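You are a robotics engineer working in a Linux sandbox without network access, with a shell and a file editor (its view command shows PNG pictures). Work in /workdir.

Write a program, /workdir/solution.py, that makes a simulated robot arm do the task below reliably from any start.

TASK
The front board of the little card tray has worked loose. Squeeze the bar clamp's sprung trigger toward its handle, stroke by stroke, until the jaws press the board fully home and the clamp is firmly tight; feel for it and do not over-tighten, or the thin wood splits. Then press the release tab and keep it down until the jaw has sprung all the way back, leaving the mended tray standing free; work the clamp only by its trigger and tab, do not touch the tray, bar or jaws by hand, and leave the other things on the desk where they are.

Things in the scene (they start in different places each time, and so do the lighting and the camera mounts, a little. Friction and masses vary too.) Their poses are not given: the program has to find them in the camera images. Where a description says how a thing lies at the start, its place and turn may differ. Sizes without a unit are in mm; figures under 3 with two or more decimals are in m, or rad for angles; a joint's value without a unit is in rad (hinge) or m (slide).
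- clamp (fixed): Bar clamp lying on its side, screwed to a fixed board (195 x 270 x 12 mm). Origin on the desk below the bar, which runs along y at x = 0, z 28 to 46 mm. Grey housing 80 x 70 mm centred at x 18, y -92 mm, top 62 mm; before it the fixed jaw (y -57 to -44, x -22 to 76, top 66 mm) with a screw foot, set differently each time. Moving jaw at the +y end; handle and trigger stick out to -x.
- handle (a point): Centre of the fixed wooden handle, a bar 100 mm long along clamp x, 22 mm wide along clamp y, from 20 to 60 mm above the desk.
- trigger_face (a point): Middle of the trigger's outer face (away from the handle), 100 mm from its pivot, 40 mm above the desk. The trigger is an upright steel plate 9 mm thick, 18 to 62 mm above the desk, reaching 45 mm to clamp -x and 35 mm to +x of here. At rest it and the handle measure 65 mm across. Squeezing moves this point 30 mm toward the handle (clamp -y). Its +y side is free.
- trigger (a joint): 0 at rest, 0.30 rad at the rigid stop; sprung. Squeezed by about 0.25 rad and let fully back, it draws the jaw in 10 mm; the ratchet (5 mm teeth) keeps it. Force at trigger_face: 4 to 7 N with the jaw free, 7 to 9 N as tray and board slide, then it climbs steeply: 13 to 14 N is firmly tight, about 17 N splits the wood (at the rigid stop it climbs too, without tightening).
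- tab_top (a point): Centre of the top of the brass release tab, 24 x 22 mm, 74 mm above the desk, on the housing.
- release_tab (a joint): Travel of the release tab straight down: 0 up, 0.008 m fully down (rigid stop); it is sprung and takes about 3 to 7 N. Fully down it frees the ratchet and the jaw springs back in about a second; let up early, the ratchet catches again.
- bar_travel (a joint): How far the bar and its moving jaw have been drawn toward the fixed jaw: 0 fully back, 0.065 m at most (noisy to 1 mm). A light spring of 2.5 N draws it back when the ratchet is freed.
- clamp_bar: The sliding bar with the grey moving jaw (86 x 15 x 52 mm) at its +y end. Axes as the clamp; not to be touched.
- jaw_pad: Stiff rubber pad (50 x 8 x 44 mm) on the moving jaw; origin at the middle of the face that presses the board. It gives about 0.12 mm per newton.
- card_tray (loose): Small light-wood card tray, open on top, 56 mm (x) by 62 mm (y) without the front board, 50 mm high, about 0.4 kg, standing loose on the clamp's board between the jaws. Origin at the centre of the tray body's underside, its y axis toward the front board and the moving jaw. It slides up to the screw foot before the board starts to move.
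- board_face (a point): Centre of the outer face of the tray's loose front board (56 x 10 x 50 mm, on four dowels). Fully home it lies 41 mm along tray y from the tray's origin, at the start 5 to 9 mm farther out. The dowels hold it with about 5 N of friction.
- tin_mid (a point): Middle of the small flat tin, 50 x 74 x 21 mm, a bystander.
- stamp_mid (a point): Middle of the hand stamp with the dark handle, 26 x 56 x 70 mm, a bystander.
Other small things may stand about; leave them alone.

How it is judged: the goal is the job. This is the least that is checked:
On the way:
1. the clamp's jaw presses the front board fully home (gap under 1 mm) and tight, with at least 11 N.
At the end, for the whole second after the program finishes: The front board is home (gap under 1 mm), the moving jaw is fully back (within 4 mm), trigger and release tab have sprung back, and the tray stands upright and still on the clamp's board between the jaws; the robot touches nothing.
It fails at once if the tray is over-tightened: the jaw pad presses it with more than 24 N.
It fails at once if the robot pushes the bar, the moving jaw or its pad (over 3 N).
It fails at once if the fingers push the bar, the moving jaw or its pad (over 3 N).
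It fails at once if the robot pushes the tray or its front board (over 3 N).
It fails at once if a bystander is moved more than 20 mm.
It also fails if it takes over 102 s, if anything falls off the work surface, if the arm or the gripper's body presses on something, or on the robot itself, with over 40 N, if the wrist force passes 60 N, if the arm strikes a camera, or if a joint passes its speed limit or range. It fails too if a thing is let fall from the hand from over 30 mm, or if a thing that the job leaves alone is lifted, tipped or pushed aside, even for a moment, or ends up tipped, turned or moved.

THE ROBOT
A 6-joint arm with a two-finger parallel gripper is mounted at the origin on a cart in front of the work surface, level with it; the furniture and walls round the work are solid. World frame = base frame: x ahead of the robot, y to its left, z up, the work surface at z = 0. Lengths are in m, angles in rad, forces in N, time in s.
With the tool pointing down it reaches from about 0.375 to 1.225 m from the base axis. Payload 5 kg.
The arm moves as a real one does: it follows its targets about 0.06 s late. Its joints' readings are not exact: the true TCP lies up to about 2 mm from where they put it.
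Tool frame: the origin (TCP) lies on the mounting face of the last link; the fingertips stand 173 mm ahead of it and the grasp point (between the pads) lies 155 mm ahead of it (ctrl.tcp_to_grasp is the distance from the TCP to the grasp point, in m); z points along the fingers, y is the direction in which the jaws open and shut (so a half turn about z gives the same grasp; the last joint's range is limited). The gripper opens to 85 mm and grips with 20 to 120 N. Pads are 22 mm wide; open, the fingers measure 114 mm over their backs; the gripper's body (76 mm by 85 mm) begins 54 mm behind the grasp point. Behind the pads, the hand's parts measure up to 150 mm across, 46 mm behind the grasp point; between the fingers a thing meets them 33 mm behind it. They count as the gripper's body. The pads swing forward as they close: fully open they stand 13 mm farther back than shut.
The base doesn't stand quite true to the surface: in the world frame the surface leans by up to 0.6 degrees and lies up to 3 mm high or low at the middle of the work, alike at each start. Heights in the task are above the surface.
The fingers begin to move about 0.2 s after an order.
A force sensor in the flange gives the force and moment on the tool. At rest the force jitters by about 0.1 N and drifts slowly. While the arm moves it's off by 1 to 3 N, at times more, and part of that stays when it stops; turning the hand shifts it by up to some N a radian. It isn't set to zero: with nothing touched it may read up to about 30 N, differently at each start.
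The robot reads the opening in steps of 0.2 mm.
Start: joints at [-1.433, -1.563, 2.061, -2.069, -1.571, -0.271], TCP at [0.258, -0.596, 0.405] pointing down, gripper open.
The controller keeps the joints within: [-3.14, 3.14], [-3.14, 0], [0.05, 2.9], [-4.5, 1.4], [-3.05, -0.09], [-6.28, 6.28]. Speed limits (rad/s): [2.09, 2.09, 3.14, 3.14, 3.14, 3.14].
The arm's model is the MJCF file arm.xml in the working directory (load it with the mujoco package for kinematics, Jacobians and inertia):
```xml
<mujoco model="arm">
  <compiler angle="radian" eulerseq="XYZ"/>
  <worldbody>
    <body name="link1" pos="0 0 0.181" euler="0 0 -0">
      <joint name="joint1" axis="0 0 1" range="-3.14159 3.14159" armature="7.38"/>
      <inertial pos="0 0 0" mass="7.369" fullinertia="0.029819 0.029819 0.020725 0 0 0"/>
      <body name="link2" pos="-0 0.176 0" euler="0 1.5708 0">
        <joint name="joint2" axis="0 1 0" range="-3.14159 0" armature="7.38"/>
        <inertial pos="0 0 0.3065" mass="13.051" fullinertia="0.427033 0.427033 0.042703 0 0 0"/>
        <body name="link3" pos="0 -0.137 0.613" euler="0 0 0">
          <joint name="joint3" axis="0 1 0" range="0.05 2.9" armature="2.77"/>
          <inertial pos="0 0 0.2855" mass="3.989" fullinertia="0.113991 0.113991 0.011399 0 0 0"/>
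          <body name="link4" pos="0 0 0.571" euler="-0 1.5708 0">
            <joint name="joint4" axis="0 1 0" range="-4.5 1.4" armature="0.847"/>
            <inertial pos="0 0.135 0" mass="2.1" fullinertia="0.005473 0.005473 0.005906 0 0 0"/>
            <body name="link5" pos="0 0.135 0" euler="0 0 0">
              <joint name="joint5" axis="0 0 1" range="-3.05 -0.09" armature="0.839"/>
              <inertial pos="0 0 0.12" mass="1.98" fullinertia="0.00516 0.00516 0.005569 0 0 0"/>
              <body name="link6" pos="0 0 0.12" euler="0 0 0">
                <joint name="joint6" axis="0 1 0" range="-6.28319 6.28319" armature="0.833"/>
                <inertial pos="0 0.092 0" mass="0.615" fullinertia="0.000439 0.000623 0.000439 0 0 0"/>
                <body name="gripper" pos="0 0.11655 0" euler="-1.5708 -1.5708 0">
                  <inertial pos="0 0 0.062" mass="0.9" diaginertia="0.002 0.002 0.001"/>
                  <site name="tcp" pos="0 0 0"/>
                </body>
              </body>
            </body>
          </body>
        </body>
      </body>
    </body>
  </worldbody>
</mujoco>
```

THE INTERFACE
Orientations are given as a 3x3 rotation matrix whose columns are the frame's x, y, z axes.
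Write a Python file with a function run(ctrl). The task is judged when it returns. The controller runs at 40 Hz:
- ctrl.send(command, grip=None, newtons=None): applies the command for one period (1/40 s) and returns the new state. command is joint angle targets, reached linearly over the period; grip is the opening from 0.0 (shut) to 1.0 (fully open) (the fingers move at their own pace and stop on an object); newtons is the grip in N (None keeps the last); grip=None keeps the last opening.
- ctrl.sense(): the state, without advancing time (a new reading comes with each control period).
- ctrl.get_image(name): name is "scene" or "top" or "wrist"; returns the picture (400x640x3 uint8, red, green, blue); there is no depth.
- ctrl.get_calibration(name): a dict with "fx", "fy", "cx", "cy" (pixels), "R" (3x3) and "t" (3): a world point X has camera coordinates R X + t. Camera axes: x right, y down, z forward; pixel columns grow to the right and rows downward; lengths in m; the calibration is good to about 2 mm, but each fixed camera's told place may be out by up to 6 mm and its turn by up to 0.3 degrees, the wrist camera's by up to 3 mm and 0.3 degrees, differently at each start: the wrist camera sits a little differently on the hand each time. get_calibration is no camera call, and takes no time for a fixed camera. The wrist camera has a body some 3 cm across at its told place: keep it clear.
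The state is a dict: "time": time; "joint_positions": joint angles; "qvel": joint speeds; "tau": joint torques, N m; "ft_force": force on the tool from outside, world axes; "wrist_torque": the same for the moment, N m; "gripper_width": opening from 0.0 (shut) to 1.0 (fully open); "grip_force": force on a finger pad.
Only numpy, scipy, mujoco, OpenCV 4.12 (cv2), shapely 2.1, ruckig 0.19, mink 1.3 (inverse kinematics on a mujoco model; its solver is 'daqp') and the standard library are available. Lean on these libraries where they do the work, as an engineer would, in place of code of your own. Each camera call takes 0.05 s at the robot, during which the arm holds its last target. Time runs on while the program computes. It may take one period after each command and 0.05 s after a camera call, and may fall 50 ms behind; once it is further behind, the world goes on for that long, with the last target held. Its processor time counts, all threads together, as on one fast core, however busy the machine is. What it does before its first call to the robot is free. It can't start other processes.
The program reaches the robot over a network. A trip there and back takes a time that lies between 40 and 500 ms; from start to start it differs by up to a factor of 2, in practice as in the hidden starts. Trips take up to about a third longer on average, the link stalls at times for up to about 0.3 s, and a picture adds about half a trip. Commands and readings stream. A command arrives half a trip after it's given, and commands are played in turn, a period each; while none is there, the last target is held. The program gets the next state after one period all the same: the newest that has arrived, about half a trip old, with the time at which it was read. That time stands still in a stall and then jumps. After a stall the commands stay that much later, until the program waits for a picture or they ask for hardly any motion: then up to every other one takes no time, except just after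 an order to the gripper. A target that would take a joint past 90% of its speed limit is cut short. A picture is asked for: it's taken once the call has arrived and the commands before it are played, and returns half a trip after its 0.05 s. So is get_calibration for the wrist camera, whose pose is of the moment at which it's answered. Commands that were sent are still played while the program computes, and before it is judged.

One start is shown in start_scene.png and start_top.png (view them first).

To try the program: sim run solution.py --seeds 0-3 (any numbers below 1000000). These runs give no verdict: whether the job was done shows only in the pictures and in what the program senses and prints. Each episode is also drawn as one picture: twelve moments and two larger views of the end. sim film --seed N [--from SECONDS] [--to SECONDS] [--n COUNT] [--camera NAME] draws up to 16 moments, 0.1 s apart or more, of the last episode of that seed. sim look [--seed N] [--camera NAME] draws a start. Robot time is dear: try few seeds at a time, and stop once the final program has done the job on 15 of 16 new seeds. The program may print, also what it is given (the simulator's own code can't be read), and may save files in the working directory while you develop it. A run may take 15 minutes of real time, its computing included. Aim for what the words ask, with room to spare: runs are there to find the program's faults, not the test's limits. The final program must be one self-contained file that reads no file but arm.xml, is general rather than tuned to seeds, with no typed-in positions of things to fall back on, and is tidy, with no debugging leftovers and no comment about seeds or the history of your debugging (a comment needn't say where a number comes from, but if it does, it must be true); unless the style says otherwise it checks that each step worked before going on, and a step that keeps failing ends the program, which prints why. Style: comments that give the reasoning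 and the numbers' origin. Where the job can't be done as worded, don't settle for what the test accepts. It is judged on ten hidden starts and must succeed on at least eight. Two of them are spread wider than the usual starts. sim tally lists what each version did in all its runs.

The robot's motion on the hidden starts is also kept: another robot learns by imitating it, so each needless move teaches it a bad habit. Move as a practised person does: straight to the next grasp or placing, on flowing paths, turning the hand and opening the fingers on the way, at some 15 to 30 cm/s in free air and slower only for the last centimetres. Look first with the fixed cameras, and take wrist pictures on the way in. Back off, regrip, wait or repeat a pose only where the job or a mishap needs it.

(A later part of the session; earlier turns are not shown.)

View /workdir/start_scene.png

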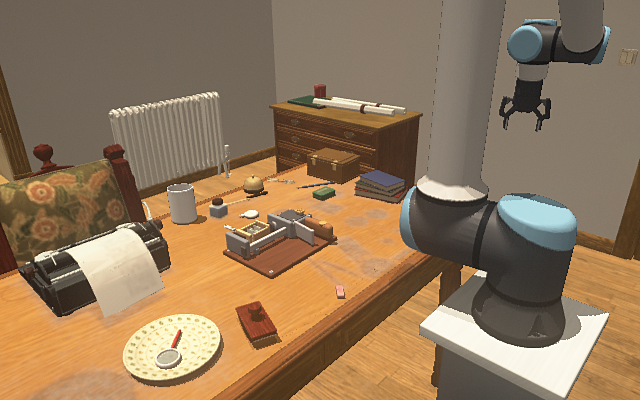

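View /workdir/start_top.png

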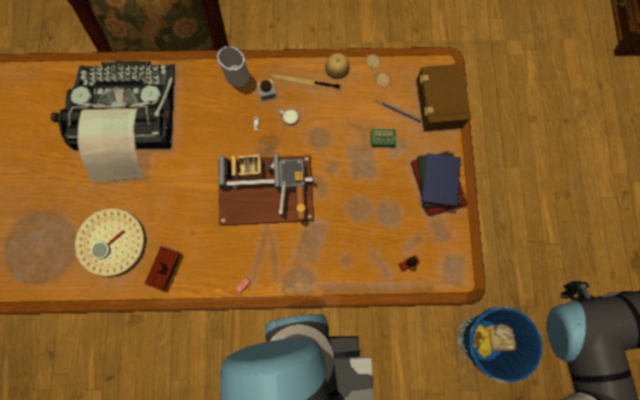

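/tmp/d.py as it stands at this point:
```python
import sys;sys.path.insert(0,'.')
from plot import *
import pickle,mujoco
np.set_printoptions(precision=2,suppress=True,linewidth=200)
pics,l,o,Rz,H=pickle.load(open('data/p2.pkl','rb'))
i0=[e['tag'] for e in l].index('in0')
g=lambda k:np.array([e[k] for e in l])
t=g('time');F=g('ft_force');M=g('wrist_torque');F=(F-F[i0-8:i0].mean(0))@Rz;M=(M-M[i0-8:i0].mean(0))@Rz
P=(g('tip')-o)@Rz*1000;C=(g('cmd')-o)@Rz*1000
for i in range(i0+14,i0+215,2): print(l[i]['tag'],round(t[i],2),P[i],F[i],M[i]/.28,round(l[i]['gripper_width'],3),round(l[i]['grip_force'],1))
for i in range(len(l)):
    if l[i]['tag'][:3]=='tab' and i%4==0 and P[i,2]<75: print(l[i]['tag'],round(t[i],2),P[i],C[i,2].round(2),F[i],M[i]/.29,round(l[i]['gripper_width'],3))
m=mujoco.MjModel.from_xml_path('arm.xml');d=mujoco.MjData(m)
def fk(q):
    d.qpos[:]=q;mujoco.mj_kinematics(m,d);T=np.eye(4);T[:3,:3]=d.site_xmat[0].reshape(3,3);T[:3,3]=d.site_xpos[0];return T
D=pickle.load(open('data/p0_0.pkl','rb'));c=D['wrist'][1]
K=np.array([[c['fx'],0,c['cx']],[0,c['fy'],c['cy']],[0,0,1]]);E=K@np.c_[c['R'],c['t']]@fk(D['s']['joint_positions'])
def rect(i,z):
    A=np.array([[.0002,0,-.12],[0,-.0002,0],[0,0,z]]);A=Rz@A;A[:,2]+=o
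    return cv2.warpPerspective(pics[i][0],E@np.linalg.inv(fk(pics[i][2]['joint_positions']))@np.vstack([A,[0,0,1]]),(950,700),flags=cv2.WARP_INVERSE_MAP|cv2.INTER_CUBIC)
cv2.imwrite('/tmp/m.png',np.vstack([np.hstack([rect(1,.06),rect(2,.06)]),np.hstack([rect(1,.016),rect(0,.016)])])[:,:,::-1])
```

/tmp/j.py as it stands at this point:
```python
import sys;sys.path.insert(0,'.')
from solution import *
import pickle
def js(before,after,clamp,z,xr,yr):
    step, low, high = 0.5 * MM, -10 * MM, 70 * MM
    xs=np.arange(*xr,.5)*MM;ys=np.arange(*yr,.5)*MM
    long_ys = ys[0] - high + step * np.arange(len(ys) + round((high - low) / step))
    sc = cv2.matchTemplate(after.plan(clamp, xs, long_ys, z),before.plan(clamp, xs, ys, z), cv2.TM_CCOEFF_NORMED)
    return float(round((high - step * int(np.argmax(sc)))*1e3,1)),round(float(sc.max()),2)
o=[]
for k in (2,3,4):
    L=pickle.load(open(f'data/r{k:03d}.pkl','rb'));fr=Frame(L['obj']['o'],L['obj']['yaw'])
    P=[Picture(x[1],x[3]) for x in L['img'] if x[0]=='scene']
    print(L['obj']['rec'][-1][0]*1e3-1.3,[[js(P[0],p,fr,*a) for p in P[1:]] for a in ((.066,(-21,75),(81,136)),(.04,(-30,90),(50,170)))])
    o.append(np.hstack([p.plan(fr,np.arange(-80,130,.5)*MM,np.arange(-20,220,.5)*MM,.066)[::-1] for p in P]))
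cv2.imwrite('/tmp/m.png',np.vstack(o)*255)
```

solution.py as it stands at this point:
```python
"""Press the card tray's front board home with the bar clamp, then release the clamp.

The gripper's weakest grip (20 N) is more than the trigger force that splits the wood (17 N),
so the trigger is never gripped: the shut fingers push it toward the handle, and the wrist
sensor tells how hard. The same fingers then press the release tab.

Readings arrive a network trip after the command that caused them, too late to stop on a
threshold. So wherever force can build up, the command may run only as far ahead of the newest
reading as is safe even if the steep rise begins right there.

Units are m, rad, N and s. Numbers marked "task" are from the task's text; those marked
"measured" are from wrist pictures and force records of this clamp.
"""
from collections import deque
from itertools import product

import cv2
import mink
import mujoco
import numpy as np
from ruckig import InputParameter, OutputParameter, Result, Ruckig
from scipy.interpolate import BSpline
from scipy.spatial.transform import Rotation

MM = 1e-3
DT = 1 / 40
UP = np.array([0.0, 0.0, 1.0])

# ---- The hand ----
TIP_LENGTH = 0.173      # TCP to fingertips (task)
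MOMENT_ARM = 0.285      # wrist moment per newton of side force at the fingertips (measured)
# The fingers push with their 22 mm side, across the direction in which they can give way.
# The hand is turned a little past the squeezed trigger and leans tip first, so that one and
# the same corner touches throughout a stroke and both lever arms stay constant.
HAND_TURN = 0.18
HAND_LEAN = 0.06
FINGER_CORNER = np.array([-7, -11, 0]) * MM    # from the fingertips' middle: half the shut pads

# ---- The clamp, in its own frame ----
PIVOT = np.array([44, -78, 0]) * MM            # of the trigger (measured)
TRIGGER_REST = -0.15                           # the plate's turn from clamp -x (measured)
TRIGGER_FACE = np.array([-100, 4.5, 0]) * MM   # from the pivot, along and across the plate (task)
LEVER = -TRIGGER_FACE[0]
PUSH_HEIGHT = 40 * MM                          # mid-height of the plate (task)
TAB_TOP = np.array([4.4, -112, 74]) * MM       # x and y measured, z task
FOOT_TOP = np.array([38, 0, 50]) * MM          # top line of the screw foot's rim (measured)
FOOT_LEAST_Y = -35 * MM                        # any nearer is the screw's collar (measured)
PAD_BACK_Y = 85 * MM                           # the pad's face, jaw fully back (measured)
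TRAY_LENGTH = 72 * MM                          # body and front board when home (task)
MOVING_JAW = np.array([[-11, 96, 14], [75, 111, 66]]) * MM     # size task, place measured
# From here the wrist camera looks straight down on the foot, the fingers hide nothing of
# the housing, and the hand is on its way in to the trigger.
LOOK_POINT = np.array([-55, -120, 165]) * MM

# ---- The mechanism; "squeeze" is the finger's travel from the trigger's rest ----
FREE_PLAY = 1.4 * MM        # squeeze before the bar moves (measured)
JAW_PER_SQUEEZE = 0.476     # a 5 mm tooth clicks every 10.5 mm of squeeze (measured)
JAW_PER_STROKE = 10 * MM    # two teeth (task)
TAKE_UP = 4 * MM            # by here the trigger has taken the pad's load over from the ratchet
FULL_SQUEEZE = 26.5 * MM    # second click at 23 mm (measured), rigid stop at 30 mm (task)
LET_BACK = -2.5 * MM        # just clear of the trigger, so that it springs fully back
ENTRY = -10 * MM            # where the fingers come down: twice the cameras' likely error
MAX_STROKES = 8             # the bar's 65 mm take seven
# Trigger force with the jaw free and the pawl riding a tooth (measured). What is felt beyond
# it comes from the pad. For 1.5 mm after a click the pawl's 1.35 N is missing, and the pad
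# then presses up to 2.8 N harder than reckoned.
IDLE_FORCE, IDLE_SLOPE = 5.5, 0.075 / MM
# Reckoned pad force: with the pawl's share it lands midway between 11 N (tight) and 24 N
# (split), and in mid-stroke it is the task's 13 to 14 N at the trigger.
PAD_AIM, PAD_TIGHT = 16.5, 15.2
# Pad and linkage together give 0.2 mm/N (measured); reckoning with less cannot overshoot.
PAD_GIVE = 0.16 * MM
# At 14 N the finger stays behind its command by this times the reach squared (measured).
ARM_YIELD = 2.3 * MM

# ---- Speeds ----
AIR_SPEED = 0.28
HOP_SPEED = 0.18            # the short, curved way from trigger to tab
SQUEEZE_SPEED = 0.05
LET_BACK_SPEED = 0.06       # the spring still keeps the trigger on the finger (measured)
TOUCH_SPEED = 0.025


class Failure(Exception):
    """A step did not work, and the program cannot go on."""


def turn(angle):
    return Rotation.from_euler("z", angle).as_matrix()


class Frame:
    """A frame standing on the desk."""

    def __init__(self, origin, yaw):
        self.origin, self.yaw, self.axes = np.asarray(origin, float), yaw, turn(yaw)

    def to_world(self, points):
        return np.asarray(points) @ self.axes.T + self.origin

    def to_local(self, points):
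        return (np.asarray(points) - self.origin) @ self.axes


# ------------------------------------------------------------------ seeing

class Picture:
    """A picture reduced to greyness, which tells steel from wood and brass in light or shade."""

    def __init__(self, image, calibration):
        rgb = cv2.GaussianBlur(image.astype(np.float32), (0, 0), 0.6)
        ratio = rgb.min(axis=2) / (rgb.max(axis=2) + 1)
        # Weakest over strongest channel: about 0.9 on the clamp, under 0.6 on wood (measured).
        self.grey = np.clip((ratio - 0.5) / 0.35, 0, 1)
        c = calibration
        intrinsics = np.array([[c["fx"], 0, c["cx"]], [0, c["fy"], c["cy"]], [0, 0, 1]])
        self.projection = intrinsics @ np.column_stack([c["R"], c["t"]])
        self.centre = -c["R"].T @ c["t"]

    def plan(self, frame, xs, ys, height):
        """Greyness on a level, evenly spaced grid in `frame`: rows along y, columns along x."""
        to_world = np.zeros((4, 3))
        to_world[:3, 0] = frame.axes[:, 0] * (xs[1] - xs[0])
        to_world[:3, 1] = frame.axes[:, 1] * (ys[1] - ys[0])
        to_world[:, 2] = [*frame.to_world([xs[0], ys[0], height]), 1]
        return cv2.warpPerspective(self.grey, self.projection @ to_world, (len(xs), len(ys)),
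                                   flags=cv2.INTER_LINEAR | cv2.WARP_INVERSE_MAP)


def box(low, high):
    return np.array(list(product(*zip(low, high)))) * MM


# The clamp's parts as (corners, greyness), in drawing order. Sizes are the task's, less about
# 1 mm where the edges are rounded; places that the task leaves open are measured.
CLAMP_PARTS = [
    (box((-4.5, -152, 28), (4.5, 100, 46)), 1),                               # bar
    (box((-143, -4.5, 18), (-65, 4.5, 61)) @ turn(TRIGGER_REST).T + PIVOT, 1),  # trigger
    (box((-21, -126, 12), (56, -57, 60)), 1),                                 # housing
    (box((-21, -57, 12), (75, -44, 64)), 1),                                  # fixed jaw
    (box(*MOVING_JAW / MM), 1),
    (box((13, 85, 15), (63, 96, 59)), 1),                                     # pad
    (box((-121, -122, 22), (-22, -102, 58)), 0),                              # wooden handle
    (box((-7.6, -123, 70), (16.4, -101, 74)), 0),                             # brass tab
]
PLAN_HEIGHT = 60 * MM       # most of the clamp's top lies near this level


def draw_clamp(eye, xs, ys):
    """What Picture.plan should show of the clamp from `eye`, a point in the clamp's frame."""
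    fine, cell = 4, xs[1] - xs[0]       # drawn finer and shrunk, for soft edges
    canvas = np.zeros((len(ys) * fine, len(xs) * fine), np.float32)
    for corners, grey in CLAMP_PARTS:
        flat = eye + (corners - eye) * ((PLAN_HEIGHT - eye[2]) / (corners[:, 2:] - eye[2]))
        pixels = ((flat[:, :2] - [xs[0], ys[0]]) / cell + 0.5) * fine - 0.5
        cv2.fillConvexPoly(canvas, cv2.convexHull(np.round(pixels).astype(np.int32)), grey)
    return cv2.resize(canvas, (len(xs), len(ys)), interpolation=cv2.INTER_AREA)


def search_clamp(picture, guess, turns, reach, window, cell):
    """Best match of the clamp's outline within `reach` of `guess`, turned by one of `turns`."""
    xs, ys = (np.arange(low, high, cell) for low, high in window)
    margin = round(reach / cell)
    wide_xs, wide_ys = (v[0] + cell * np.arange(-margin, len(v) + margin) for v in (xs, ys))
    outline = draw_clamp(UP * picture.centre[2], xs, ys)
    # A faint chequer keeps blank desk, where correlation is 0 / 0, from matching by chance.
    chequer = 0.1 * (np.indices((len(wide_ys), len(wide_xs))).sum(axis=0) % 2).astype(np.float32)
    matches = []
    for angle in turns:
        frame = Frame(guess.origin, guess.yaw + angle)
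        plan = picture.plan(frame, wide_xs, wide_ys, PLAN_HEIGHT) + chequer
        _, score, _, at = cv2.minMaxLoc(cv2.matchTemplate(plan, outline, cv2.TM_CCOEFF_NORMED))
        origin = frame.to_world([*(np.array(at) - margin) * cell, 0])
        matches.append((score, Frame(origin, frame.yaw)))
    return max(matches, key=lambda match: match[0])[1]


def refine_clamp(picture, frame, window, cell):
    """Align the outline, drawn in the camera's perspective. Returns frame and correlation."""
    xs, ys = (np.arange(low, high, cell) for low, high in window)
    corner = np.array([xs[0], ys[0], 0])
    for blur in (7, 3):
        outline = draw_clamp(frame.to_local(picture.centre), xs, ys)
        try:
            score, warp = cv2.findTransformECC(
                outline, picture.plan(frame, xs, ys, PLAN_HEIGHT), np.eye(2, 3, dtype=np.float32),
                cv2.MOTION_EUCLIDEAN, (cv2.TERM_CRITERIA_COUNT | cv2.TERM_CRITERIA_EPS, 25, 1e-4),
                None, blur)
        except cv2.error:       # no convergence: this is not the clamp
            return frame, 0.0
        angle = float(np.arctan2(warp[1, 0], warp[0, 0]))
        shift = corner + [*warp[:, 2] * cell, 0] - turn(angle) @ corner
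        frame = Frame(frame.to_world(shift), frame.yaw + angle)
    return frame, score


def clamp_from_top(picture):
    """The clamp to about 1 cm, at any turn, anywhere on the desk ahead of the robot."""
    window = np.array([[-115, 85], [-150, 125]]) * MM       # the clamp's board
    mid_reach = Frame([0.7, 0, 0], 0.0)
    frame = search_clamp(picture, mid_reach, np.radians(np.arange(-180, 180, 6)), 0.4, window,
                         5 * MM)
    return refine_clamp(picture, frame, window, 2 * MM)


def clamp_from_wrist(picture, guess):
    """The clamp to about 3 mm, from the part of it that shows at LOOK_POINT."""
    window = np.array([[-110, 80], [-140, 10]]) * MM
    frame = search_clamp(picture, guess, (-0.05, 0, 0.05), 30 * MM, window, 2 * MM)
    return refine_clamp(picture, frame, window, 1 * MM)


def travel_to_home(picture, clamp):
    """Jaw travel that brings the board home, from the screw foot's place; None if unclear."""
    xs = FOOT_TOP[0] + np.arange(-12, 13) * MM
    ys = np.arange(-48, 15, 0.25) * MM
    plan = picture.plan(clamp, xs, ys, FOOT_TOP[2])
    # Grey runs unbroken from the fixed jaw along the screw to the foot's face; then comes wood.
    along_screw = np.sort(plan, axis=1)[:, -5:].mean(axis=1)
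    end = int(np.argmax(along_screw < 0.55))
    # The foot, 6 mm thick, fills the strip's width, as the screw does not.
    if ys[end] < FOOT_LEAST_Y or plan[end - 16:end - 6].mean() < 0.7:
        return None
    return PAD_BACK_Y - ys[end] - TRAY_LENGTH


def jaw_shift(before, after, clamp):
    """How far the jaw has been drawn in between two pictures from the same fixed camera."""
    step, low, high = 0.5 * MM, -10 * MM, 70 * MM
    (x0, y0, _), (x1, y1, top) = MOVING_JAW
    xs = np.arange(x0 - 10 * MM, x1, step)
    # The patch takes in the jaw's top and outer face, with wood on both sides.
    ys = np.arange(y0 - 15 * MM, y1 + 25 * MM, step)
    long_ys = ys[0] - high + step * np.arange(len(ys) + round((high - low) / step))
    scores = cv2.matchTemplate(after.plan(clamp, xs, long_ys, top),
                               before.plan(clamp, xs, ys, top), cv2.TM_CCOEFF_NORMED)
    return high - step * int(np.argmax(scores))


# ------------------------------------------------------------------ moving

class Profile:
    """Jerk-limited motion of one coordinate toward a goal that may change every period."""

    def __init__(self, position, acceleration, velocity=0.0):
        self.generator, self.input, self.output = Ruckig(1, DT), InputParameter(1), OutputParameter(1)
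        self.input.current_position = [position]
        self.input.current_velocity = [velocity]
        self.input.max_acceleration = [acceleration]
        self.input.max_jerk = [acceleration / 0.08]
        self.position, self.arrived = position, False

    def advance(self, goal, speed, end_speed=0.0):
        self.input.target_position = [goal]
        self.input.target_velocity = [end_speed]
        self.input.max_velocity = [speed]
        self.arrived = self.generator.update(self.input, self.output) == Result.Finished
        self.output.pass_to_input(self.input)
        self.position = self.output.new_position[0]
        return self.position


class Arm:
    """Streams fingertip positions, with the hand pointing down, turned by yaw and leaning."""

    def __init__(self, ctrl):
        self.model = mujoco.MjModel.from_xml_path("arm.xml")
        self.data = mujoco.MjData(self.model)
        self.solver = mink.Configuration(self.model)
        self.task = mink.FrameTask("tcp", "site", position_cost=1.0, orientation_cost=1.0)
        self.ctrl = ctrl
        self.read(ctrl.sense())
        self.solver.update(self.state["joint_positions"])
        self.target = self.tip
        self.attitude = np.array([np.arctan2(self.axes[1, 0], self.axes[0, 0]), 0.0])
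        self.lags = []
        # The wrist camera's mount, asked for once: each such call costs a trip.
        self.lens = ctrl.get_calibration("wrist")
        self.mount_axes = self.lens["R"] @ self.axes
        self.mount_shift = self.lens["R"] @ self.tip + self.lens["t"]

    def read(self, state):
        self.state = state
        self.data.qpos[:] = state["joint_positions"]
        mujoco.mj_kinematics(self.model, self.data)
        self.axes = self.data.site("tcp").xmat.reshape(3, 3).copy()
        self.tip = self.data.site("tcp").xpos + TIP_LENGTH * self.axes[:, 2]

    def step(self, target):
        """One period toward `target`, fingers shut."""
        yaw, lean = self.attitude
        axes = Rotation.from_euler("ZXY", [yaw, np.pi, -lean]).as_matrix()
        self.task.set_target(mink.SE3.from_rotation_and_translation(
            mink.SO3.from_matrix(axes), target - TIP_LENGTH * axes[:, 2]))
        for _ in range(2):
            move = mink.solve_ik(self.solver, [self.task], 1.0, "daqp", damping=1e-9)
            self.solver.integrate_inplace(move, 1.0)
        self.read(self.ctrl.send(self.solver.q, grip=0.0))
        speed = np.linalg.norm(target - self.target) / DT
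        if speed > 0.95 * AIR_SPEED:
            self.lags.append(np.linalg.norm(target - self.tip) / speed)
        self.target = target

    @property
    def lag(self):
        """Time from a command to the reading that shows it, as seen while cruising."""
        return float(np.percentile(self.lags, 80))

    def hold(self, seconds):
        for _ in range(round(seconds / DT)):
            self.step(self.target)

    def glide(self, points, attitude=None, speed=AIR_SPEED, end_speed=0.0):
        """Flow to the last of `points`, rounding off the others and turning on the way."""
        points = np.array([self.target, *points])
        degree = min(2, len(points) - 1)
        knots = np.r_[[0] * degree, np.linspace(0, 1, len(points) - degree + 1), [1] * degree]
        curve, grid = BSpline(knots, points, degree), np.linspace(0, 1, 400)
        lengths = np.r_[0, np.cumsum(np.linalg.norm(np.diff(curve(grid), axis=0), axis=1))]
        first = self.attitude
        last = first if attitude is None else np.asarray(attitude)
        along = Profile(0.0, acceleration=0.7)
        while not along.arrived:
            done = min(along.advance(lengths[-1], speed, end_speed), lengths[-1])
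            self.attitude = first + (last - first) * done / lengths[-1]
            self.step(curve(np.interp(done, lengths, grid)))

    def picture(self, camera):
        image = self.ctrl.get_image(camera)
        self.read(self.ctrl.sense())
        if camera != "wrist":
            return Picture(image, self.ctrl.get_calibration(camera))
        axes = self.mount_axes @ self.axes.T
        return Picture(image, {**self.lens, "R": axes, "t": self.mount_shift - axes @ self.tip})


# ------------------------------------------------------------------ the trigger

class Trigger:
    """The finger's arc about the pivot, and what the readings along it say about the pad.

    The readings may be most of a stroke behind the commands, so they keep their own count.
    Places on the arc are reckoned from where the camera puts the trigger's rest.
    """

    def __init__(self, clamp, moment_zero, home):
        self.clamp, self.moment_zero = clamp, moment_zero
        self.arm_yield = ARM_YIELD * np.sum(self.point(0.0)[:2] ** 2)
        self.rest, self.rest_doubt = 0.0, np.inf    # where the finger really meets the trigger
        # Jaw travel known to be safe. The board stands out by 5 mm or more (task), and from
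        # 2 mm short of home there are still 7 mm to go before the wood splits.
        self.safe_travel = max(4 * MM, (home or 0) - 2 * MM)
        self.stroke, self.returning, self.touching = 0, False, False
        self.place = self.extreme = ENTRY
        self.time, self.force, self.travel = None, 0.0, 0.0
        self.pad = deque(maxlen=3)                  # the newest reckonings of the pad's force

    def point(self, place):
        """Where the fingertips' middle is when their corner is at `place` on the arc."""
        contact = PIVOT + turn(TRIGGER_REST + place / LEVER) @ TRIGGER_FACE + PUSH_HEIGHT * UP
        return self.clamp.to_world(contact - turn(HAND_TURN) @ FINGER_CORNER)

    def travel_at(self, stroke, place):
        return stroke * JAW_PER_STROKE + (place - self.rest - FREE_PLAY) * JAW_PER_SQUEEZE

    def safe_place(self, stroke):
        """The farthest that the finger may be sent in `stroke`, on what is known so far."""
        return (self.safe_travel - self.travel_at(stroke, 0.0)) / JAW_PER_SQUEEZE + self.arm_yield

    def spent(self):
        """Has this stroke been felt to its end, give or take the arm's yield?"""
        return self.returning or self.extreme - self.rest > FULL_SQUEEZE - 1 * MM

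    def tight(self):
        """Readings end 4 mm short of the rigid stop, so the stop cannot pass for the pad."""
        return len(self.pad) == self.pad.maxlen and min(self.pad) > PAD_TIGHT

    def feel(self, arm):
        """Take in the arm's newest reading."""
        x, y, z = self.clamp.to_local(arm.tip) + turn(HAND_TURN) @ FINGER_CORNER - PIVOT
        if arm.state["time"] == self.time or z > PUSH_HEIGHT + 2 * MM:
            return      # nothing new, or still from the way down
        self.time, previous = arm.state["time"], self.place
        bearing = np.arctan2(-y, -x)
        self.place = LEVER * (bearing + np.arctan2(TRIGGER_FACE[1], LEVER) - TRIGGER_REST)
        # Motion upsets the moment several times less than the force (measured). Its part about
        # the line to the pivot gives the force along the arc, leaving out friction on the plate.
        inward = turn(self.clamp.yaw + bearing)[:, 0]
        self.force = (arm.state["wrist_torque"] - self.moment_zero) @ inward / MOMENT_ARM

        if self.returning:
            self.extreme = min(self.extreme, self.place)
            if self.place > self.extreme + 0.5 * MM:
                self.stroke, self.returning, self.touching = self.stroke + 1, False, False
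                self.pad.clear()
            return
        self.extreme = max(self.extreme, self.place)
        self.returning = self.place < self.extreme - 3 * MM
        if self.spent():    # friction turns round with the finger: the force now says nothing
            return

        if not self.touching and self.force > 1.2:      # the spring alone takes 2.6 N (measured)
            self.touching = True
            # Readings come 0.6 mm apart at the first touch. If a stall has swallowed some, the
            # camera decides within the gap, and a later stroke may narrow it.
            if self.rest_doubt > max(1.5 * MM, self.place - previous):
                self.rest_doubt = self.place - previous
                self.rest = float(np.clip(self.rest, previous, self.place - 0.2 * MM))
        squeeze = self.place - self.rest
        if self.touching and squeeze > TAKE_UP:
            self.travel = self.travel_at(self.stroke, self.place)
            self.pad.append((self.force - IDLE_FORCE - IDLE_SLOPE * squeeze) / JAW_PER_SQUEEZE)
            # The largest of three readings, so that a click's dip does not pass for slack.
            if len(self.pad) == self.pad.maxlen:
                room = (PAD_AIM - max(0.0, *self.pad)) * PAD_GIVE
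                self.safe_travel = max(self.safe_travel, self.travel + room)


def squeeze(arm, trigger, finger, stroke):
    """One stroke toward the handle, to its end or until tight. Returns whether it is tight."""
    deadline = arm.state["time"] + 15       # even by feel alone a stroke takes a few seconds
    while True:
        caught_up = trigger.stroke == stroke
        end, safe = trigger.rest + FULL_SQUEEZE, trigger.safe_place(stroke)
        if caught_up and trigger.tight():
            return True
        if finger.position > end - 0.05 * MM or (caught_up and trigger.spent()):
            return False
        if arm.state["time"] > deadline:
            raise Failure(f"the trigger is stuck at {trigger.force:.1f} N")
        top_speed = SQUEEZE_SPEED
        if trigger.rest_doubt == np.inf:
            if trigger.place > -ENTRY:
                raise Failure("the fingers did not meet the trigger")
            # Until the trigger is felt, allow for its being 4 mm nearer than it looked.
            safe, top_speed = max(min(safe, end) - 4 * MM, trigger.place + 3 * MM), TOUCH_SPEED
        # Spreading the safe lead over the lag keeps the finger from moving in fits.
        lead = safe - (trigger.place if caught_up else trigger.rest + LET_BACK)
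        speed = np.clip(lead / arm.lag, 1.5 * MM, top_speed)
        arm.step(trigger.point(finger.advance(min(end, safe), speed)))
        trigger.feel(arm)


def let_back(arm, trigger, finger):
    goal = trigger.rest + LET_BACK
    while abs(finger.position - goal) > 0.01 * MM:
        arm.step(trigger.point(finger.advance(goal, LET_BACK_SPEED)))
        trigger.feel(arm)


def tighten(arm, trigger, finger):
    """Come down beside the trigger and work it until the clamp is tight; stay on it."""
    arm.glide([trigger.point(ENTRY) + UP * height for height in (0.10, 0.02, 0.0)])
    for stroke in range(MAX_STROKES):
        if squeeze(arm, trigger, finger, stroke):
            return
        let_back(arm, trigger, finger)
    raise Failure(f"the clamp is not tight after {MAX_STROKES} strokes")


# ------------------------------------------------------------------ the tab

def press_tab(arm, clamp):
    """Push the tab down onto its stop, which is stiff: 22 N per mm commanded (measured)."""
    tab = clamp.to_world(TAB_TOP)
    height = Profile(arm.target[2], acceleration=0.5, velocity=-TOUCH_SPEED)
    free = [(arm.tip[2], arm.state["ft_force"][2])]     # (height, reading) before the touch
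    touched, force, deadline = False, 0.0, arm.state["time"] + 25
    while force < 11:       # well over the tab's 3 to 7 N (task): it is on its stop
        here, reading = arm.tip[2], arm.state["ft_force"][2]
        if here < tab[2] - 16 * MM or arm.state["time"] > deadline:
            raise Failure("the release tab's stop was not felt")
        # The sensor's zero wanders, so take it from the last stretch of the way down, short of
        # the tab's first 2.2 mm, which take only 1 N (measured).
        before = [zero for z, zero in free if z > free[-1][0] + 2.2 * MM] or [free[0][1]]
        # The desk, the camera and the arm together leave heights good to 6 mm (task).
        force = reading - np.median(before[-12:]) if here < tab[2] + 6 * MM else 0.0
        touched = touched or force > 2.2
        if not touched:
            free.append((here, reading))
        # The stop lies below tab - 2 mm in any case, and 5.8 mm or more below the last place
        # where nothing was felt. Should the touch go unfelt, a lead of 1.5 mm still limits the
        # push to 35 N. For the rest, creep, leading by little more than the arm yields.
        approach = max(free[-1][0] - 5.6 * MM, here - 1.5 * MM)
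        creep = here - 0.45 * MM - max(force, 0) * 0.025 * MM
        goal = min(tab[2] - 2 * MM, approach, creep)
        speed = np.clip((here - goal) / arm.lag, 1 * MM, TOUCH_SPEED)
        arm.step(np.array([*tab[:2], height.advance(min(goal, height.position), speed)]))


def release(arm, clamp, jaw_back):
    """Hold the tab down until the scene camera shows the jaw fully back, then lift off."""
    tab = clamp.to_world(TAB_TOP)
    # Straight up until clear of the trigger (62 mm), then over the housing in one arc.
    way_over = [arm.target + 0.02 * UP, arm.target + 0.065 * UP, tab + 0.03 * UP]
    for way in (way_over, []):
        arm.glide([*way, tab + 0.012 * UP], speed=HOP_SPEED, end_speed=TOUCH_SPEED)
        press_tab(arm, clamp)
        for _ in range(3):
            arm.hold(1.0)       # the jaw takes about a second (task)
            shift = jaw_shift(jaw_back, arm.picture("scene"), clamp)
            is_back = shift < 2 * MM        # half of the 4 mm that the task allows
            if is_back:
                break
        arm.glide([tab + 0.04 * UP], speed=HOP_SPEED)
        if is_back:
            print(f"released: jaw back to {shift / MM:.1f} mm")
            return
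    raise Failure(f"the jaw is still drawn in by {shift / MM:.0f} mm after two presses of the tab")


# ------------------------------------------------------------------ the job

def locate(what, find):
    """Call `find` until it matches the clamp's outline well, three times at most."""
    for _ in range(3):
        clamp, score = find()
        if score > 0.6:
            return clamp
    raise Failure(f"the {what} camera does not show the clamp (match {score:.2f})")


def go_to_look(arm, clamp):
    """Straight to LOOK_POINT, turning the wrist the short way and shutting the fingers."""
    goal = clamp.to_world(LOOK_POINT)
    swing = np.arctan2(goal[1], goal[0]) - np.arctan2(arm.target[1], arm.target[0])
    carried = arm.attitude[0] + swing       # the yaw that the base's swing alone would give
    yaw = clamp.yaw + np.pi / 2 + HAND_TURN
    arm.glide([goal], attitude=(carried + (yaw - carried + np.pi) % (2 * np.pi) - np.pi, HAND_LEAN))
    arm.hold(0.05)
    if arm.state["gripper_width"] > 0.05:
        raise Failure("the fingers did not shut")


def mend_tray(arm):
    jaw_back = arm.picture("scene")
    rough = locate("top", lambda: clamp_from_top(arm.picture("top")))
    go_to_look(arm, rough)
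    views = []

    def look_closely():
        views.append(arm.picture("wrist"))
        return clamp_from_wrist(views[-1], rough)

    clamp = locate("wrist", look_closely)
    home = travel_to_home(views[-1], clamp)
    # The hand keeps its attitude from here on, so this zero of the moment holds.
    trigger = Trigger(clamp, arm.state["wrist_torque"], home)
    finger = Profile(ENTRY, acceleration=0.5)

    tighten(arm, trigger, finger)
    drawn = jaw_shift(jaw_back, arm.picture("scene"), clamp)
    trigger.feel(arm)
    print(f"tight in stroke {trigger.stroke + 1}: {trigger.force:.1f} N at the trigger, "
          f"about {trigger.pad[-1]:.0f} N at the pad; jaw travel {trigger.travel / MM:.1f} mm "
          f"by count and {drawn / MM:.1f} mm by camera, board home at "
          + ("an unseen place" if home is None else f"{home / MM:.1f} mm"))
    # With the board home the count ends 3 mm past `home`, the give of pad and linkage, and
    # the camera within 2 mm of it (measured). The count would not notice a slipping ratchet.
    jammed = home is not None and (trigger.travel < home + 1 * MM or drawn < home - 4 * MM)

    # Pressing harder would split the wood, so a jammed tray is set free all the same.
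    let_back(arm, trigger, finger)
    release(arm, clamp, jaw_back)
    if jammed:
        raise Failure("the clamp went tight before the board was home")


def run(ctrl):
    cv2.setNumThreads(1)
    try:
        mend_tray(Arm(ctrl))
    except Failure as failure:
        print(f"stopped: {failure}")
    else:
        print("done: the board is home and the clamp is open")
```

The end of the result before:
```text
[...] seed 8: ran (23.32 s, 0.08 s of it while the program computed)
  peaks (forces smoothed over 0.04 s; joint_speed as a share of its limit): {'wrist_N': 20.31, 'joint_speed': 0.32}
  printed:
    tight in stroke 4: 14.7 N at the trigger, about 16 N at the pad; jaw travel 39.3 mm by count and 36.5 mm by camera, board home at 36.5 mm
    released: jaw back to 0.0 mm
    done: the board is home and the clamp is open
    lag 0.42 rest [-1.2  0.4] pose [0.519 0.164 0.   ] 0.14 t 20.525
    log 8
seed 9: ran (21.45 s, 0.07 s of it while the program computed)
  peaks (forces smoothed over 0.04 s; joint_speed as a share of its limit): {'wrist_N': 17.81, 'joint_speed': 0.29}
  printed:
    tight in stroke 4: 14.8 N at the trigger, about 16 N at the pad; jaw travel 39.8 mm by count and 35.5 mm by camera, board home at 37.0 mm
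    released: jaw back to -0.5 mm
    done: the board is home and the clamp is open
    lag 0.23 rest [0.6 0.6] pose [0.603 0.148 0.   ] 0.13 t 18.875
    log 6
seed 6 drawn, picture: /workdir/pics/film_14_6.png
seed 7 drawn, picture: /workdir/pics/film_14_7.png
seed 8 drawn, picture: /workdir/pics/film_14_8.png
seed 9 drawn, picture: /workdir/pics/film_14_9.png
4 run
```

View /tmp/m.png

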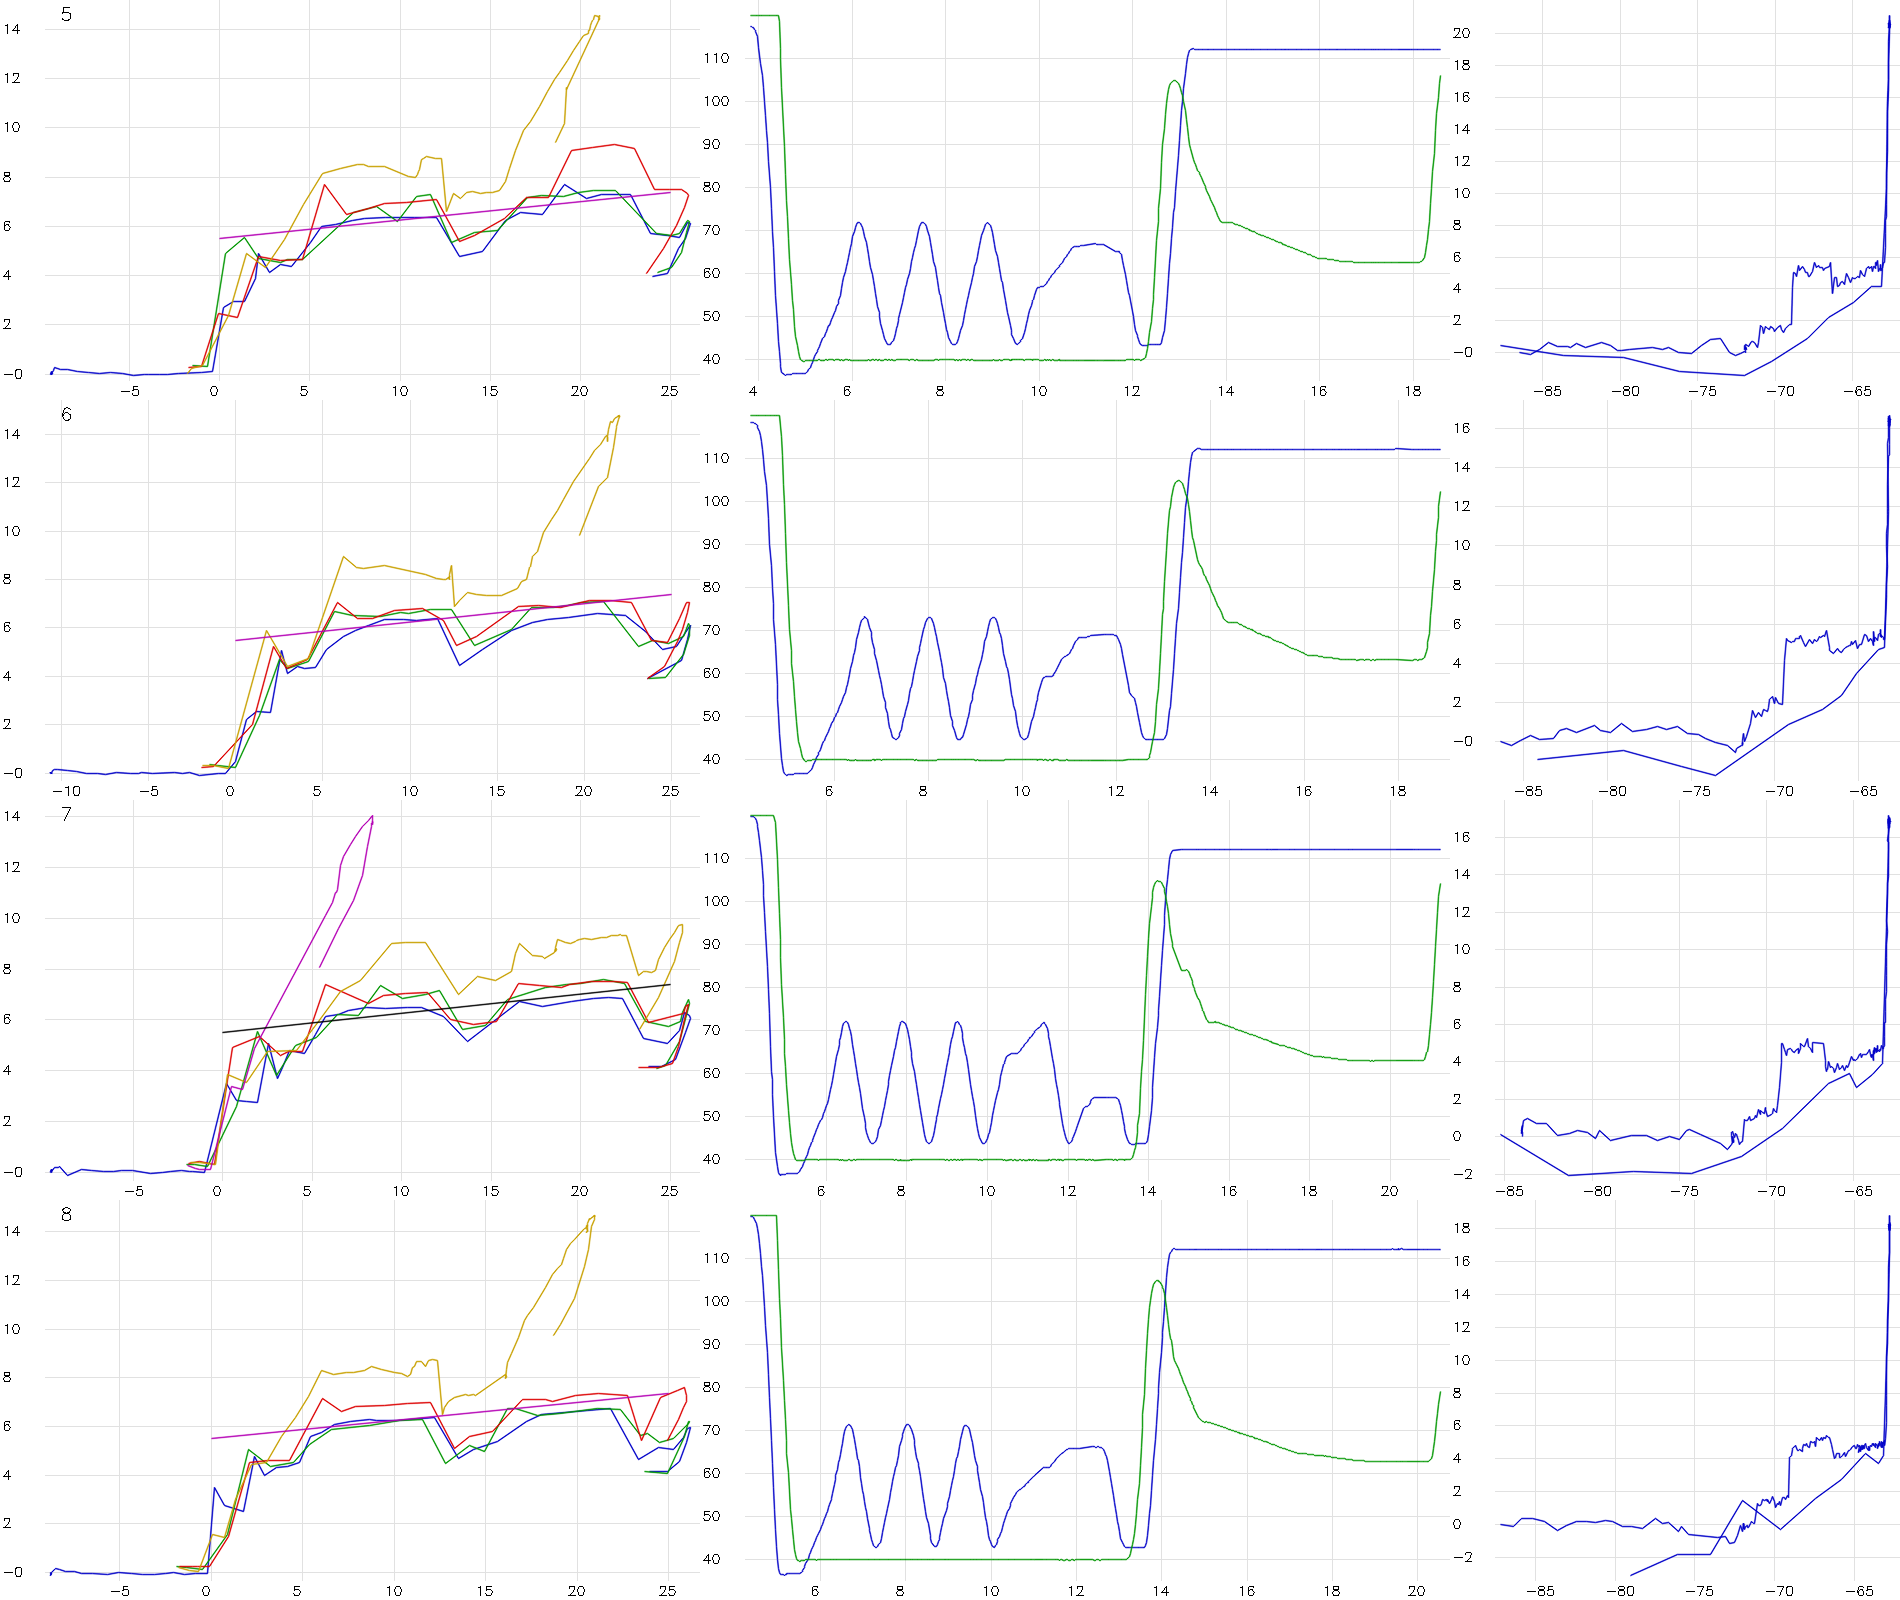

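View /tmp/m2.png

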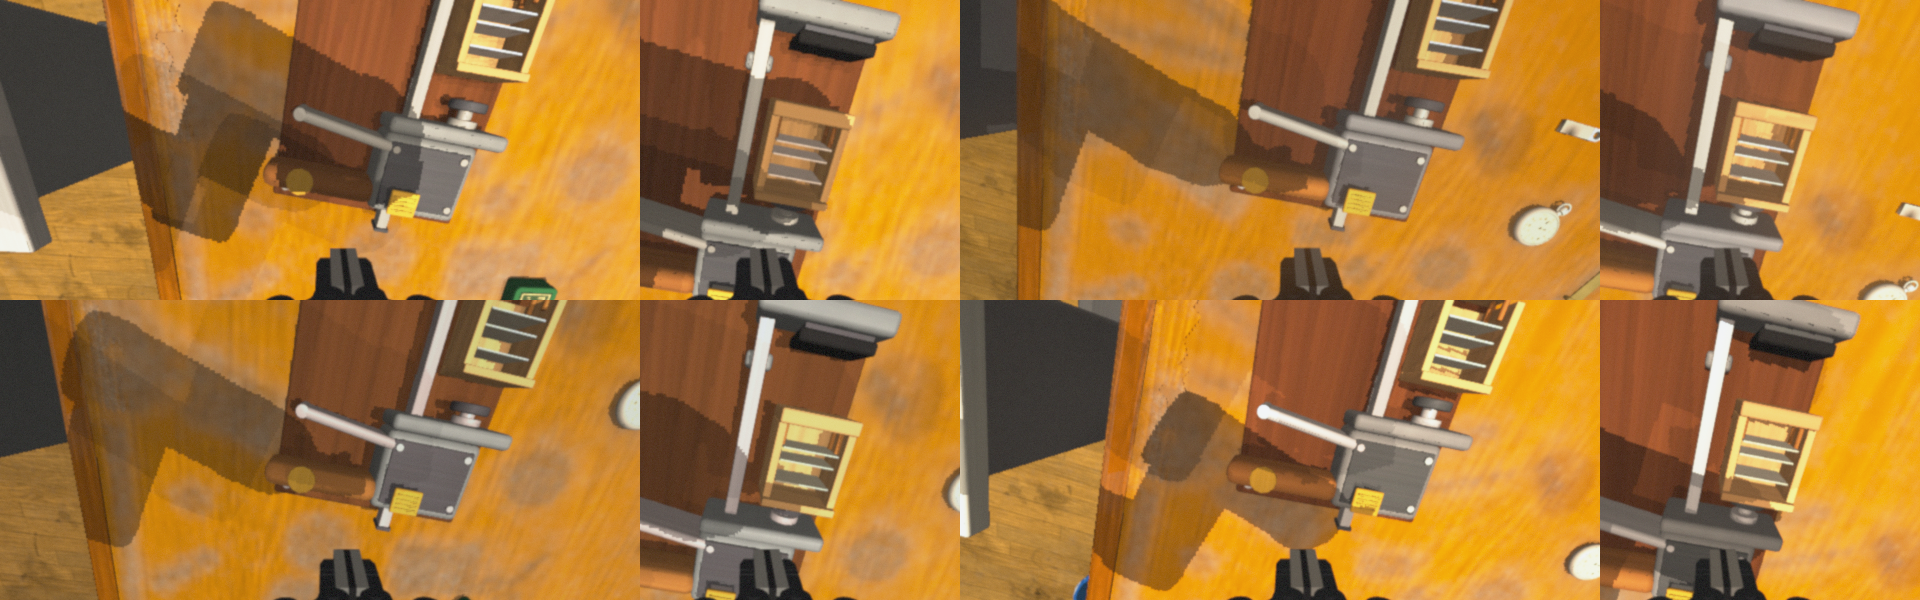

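```bash
cd /workdir; sed -i 's/16.5, 15.2/16.0, 14.7/; s/np.percentile(self.lags, 80)/np.percentile(self.lags, 25)/; s/as seen while cruising\./as seen while cruising, stalls aside./' solution.py
for s in $(seq 100 129); do sim look --seed $s --camera top; done | awk '{print $2}' > /tmp/looks
cat > /tmp/v2.py <<'E'
import sys;sys.path.insert(0,'.')
from solution import *
import pickle
np.set_printoptions(precision=3,suppress=True,linewidth=200)
D=pickle.load(open('data/p0_0.pkl','rb'))
G=[(1,1,1),(1.08,1,.9),(.9,1,1.1),(1.15,1,.82),(.85,1,1.18),(.5,.5,.5),(1.4,1.4,1.4)]
g=lambda im,k:np.clip(im*np.array(k),0,255).astype(np.uint8)
for f in open('/tmp/looks').read().split():
    im=cv2.imread(f)[:,:,::-1];r=[clamp_from_top(Picture(g(im,k),D['top'][1])) for k in G]
    print(r[0][0].origin[:2],round(r[0][0].yaw,2),np.array([x[1] for x in r]),np.array([np.linalg.norm(x[0].origin-r[0][0].origin)*1e3 for x in r]).round())
m=mujoco.MjModel.from_xml_path('arm.xml');d=mujoco.MjData(m)
for k in range(9):
    L=pickle.load(open(f'data/r{k:03d}.pkl','rb'));o=L['obj'];fr=Frame(o['o'],o['yaw'])
    x=[x for x in L['img'] if x[0]=='wrist'][0];d.qpos[:]=x[2]['joint_positions'];mujoco.mj_kinematics(m,d);A=d.site_xmat[0].reshape(3,3);tip=d.site_xpos[0]+.173*A[:,2]
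    R=o['ma']@A.T;c={**o['lens'],'R':R,'t':o['ms']-R@tip};out=[]
    for kk in G:
        p=Picture(g(x[1],kk),c);f,s=clamp_from_wrist(p,Frame(fr.origin+[.015,-.012,0],fr.yaw+.04));h=travel_to_home(p,f)
        out.append((s,np.linalg.norm(f.to_world([-.05,-.06,0])-fr.to_world([-.05,-.06,0]))*1e3,np.nan if h is None else h*1e3))
    print(k,*np.array(out).T.round(2))
E
python /tmp/v2.py
```

```text
[0.564 0.092] -0.14 [0.888 0.865 0.884 0.56  0.851 0.887 0.886] [  0.   0.   0. 343.   0.   0.   0.]
[0.492 0.016] 0.09 [0.928 0.93  0.883 0.913 0.806 0.928 0.927] [0. 0. 1. 1. 1. 0. 0.]
[0.614 0.099] -0.15 [0.9   0.896 0.866 0.873 0.81  0.899 0.9  ] [0. 0. 0. 0. 0. 0. 0.]
[0.472 0.045] 0.17 [0.913 0.926 0.859 0.914 0.774 0.915 0.91 ] [0. 0. 0. 0. 1. 0. 0.]
[0.566 0.154] -0.28 [0.922 0.912 0.886 0.882 0.806 0.921 0.922] [0. 0. 0. 0. 0. 0. 0.]
[0.609 0.211] 0.04 [0.899 0.905 0.848 0.888 0.788 0.897 0.898] [0. 0. 0. 1. 1. 0. 0.]
[0.541 0.032] -0.02 [0.941 0.94  0.903 0.924 0.826 0.94  0.941] [0. 0. 0. 0. 0. 0. 0.]
[0.638 0.168] 0.05 [0.895 0.887 0.852 0.862 0.779 0.894 0.895] [0. 0. 0. 0. 1. 0. 0.]
[ 0.627 -0.005] -0.17 [0.934 0.932 0.894 0.913 0.807 0.934 0.934] [0. 0. 0. 0. 1. 0. 0.]
[0.648 0.027] -0.08 [0.925 0.927 0.883 0.917 0.782 0.925 0.924] [0. 0. 1. 1. 1. 0. 0.]
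[0.567 0.126] -0.03 [0.916 0.908 0.898 0.876 0.858 0.915 0.916] [0. 0. 0. 0. 0. 0. 0.]
[0.544 0.122] 0.02 [0.937 0.928 0.907 0.888 0.842 0.935 0.937] [0. 0. 0. 0. 0. 0. 0.]
[0.532 0.113] -0.29 [0.913 0.906 0.888 0.867 0.851 0.911 0.913] [0. 0. 0. 0. 0. 0. 0.]
[ 0.478 -0.044] 0.02 [0.919 0.909 0.873 0.882 0.784 0.919 0.919] [0. 0. 0. 1. 1. 0. 0.]
[ 0.523 -0.011] 0.07 [0.921 0.896 0.884 0.845 0.823 0.92  0.921] [0. 0. 0. 0. 1. 0. 0.]
[0.567 0.192] 0.11 [0.878 0.863 0.852 0.824 0.793 0.878 0.878] [0. 0. 0. 0. 0. 0. 0.]
[0.576 0.226] 0.24 [0.882 0.872 0.861 0.577 0.827 0.88  0.882] [  0.   0.   0. 579.   0.   0.   0.]
[0.509 0.028] -0.22 [0.934 0.934 0.891 0.916 0.81  0.934 0.934] [0. 0. 0. 0. 0. 0. 0.]
[0.526 0.122] -0.19 [0.917 0.91  0.891 0.885 0.842 0.915 0.917] [0. 0. 0. 0. 0. 0. 0.]
[ 0.591 -0.018] -0.17 [0.908 0.905 0.864 0.891 0.74  0.908 0.906] [0. 0. 1. 1. 2. 0. 0.]
[0.526 0.025] 0.17 [0.916 0.901 0.862 0.857 0.771 0.916 0.913] [0. 0. 1. 1. 3. 0. 0.]
[0.518 0.149] 0.16 [0.91  0.893 0.89  0.855 0.831 0.909 0.91 ] [0. 0. 0. 0. 1. 0. 0.]
[0.623 0.028] -0.05 [0.907 0.894 0.886 0.838 0.838 0.906 0.907] [0. 0. 0. 1. 0. 0. 0.]
[0.599 0.057] -0.14 [0.925 0.924 0.889 0.896 0.84  0.925 0.925] [0. 0. 0. 0. 0. 0. 0.]
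[0.533 0.085] 0.03 [0.935 0.929 0.915 0.896 0.872 0.935 0.935] [0. 0. 0. 0. 1. 0. 0.]
[ 0.516 -0.038] -0.18 [0.891 0.843 0.895 0.55  0.854 0.888 0.891] [  0.   0.   0. 273.   1.   0.   0.]
[0.613 0.237] 0.35 [0.92  0.914 0.891 0.887 0.846 0.918 0.92 ] [0. 0. 0. 0. 1. 0. 0.]
[ 0.623 -0.038] 0.21 [0.935 0.926 0.904 0.901 0.817 0.934 0.935] [0. 0. 0. 0. 1. 0. 0.]
[ 0.553 -0.014] 0.02 [0.943 0.944 0.908 0.933 0.816 0.944 0.94 ] [0. 0. 0. 0. 0. 0. 0.]
[0.559 0.159] 0.24 [0.936 0.932 0.906 0.912 0.849 0.935 0.936] [0. 0. 0. 0. 0. 0. 0.]
0 [0.94 0.92 0.93 0.91 0.87 0.94 0.93] [0.01 0.04 0.06 0.09 0.1  0.01 0.07] [33.5    nan 32.75   nan 32.5  33.5  33.25]
1 [0.94 0.93 0.93 0.9  0.9  0.94 0.94] [0.   0.13 0.3  0.25 0.62 0.04 0.14] [42.     nan 41.25   nan   nan 42.   42.  ]
2 [0.92 0.91 0.91 0.89 0.89 0.92 0.9 ] [0.   0.07 0.07 0.15 0.1  0.02 0.08] [30.25   nan 29.5    nan 29.   30.25 30.25]
3 [0.93 0.93 0.89 0.91 0.78 0.93 0.88] [0.04 0.14 0.11 0.38 0.21 0.08 0.32] [40.75 41.5  40.25   nan 40.   40.75 40.5 ]
4 [0.92 0.9  0.9  0.87 0.85 0.92 0.9 ] [0.01 0.08 0.14 0.32 0.22 0.02 0.29] [36.5  nan 36.   nan 35.5 36.5 36.5]
5 [0.94 0.93 0.94 0.92 0.9  0.94 0.93] [0.03 0.05 0.13 0.3  0.16 0.03 0.11] [36.5    nan 35.75   nan 35.5  36.5  36.5 ]
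6 [0.94 0.93 0.94 0.91 0.9  0.94 0.94] [0.02 0.1  0.29 0.25 0.53 0.03 0.06] [37.     nan 36.5    nan 36.25 37.   37.  ]
7 [0.94 0.94 0.93 0.93 0.88 0.94 0.93] [0.01 0.06 0.04 0.1  0.07 0.03 0.03] [40.   40.5  39.5    nan 39.25 40.   40.  ]
8 [0.93 0.91 0.92 0.84 0.89 0.92 0.9 ] [0.   0.05 0.05 0.23 0.07 0.02 0.12] [36.5    nan 36.     nan 35.75 36.75 36.5 ]
```

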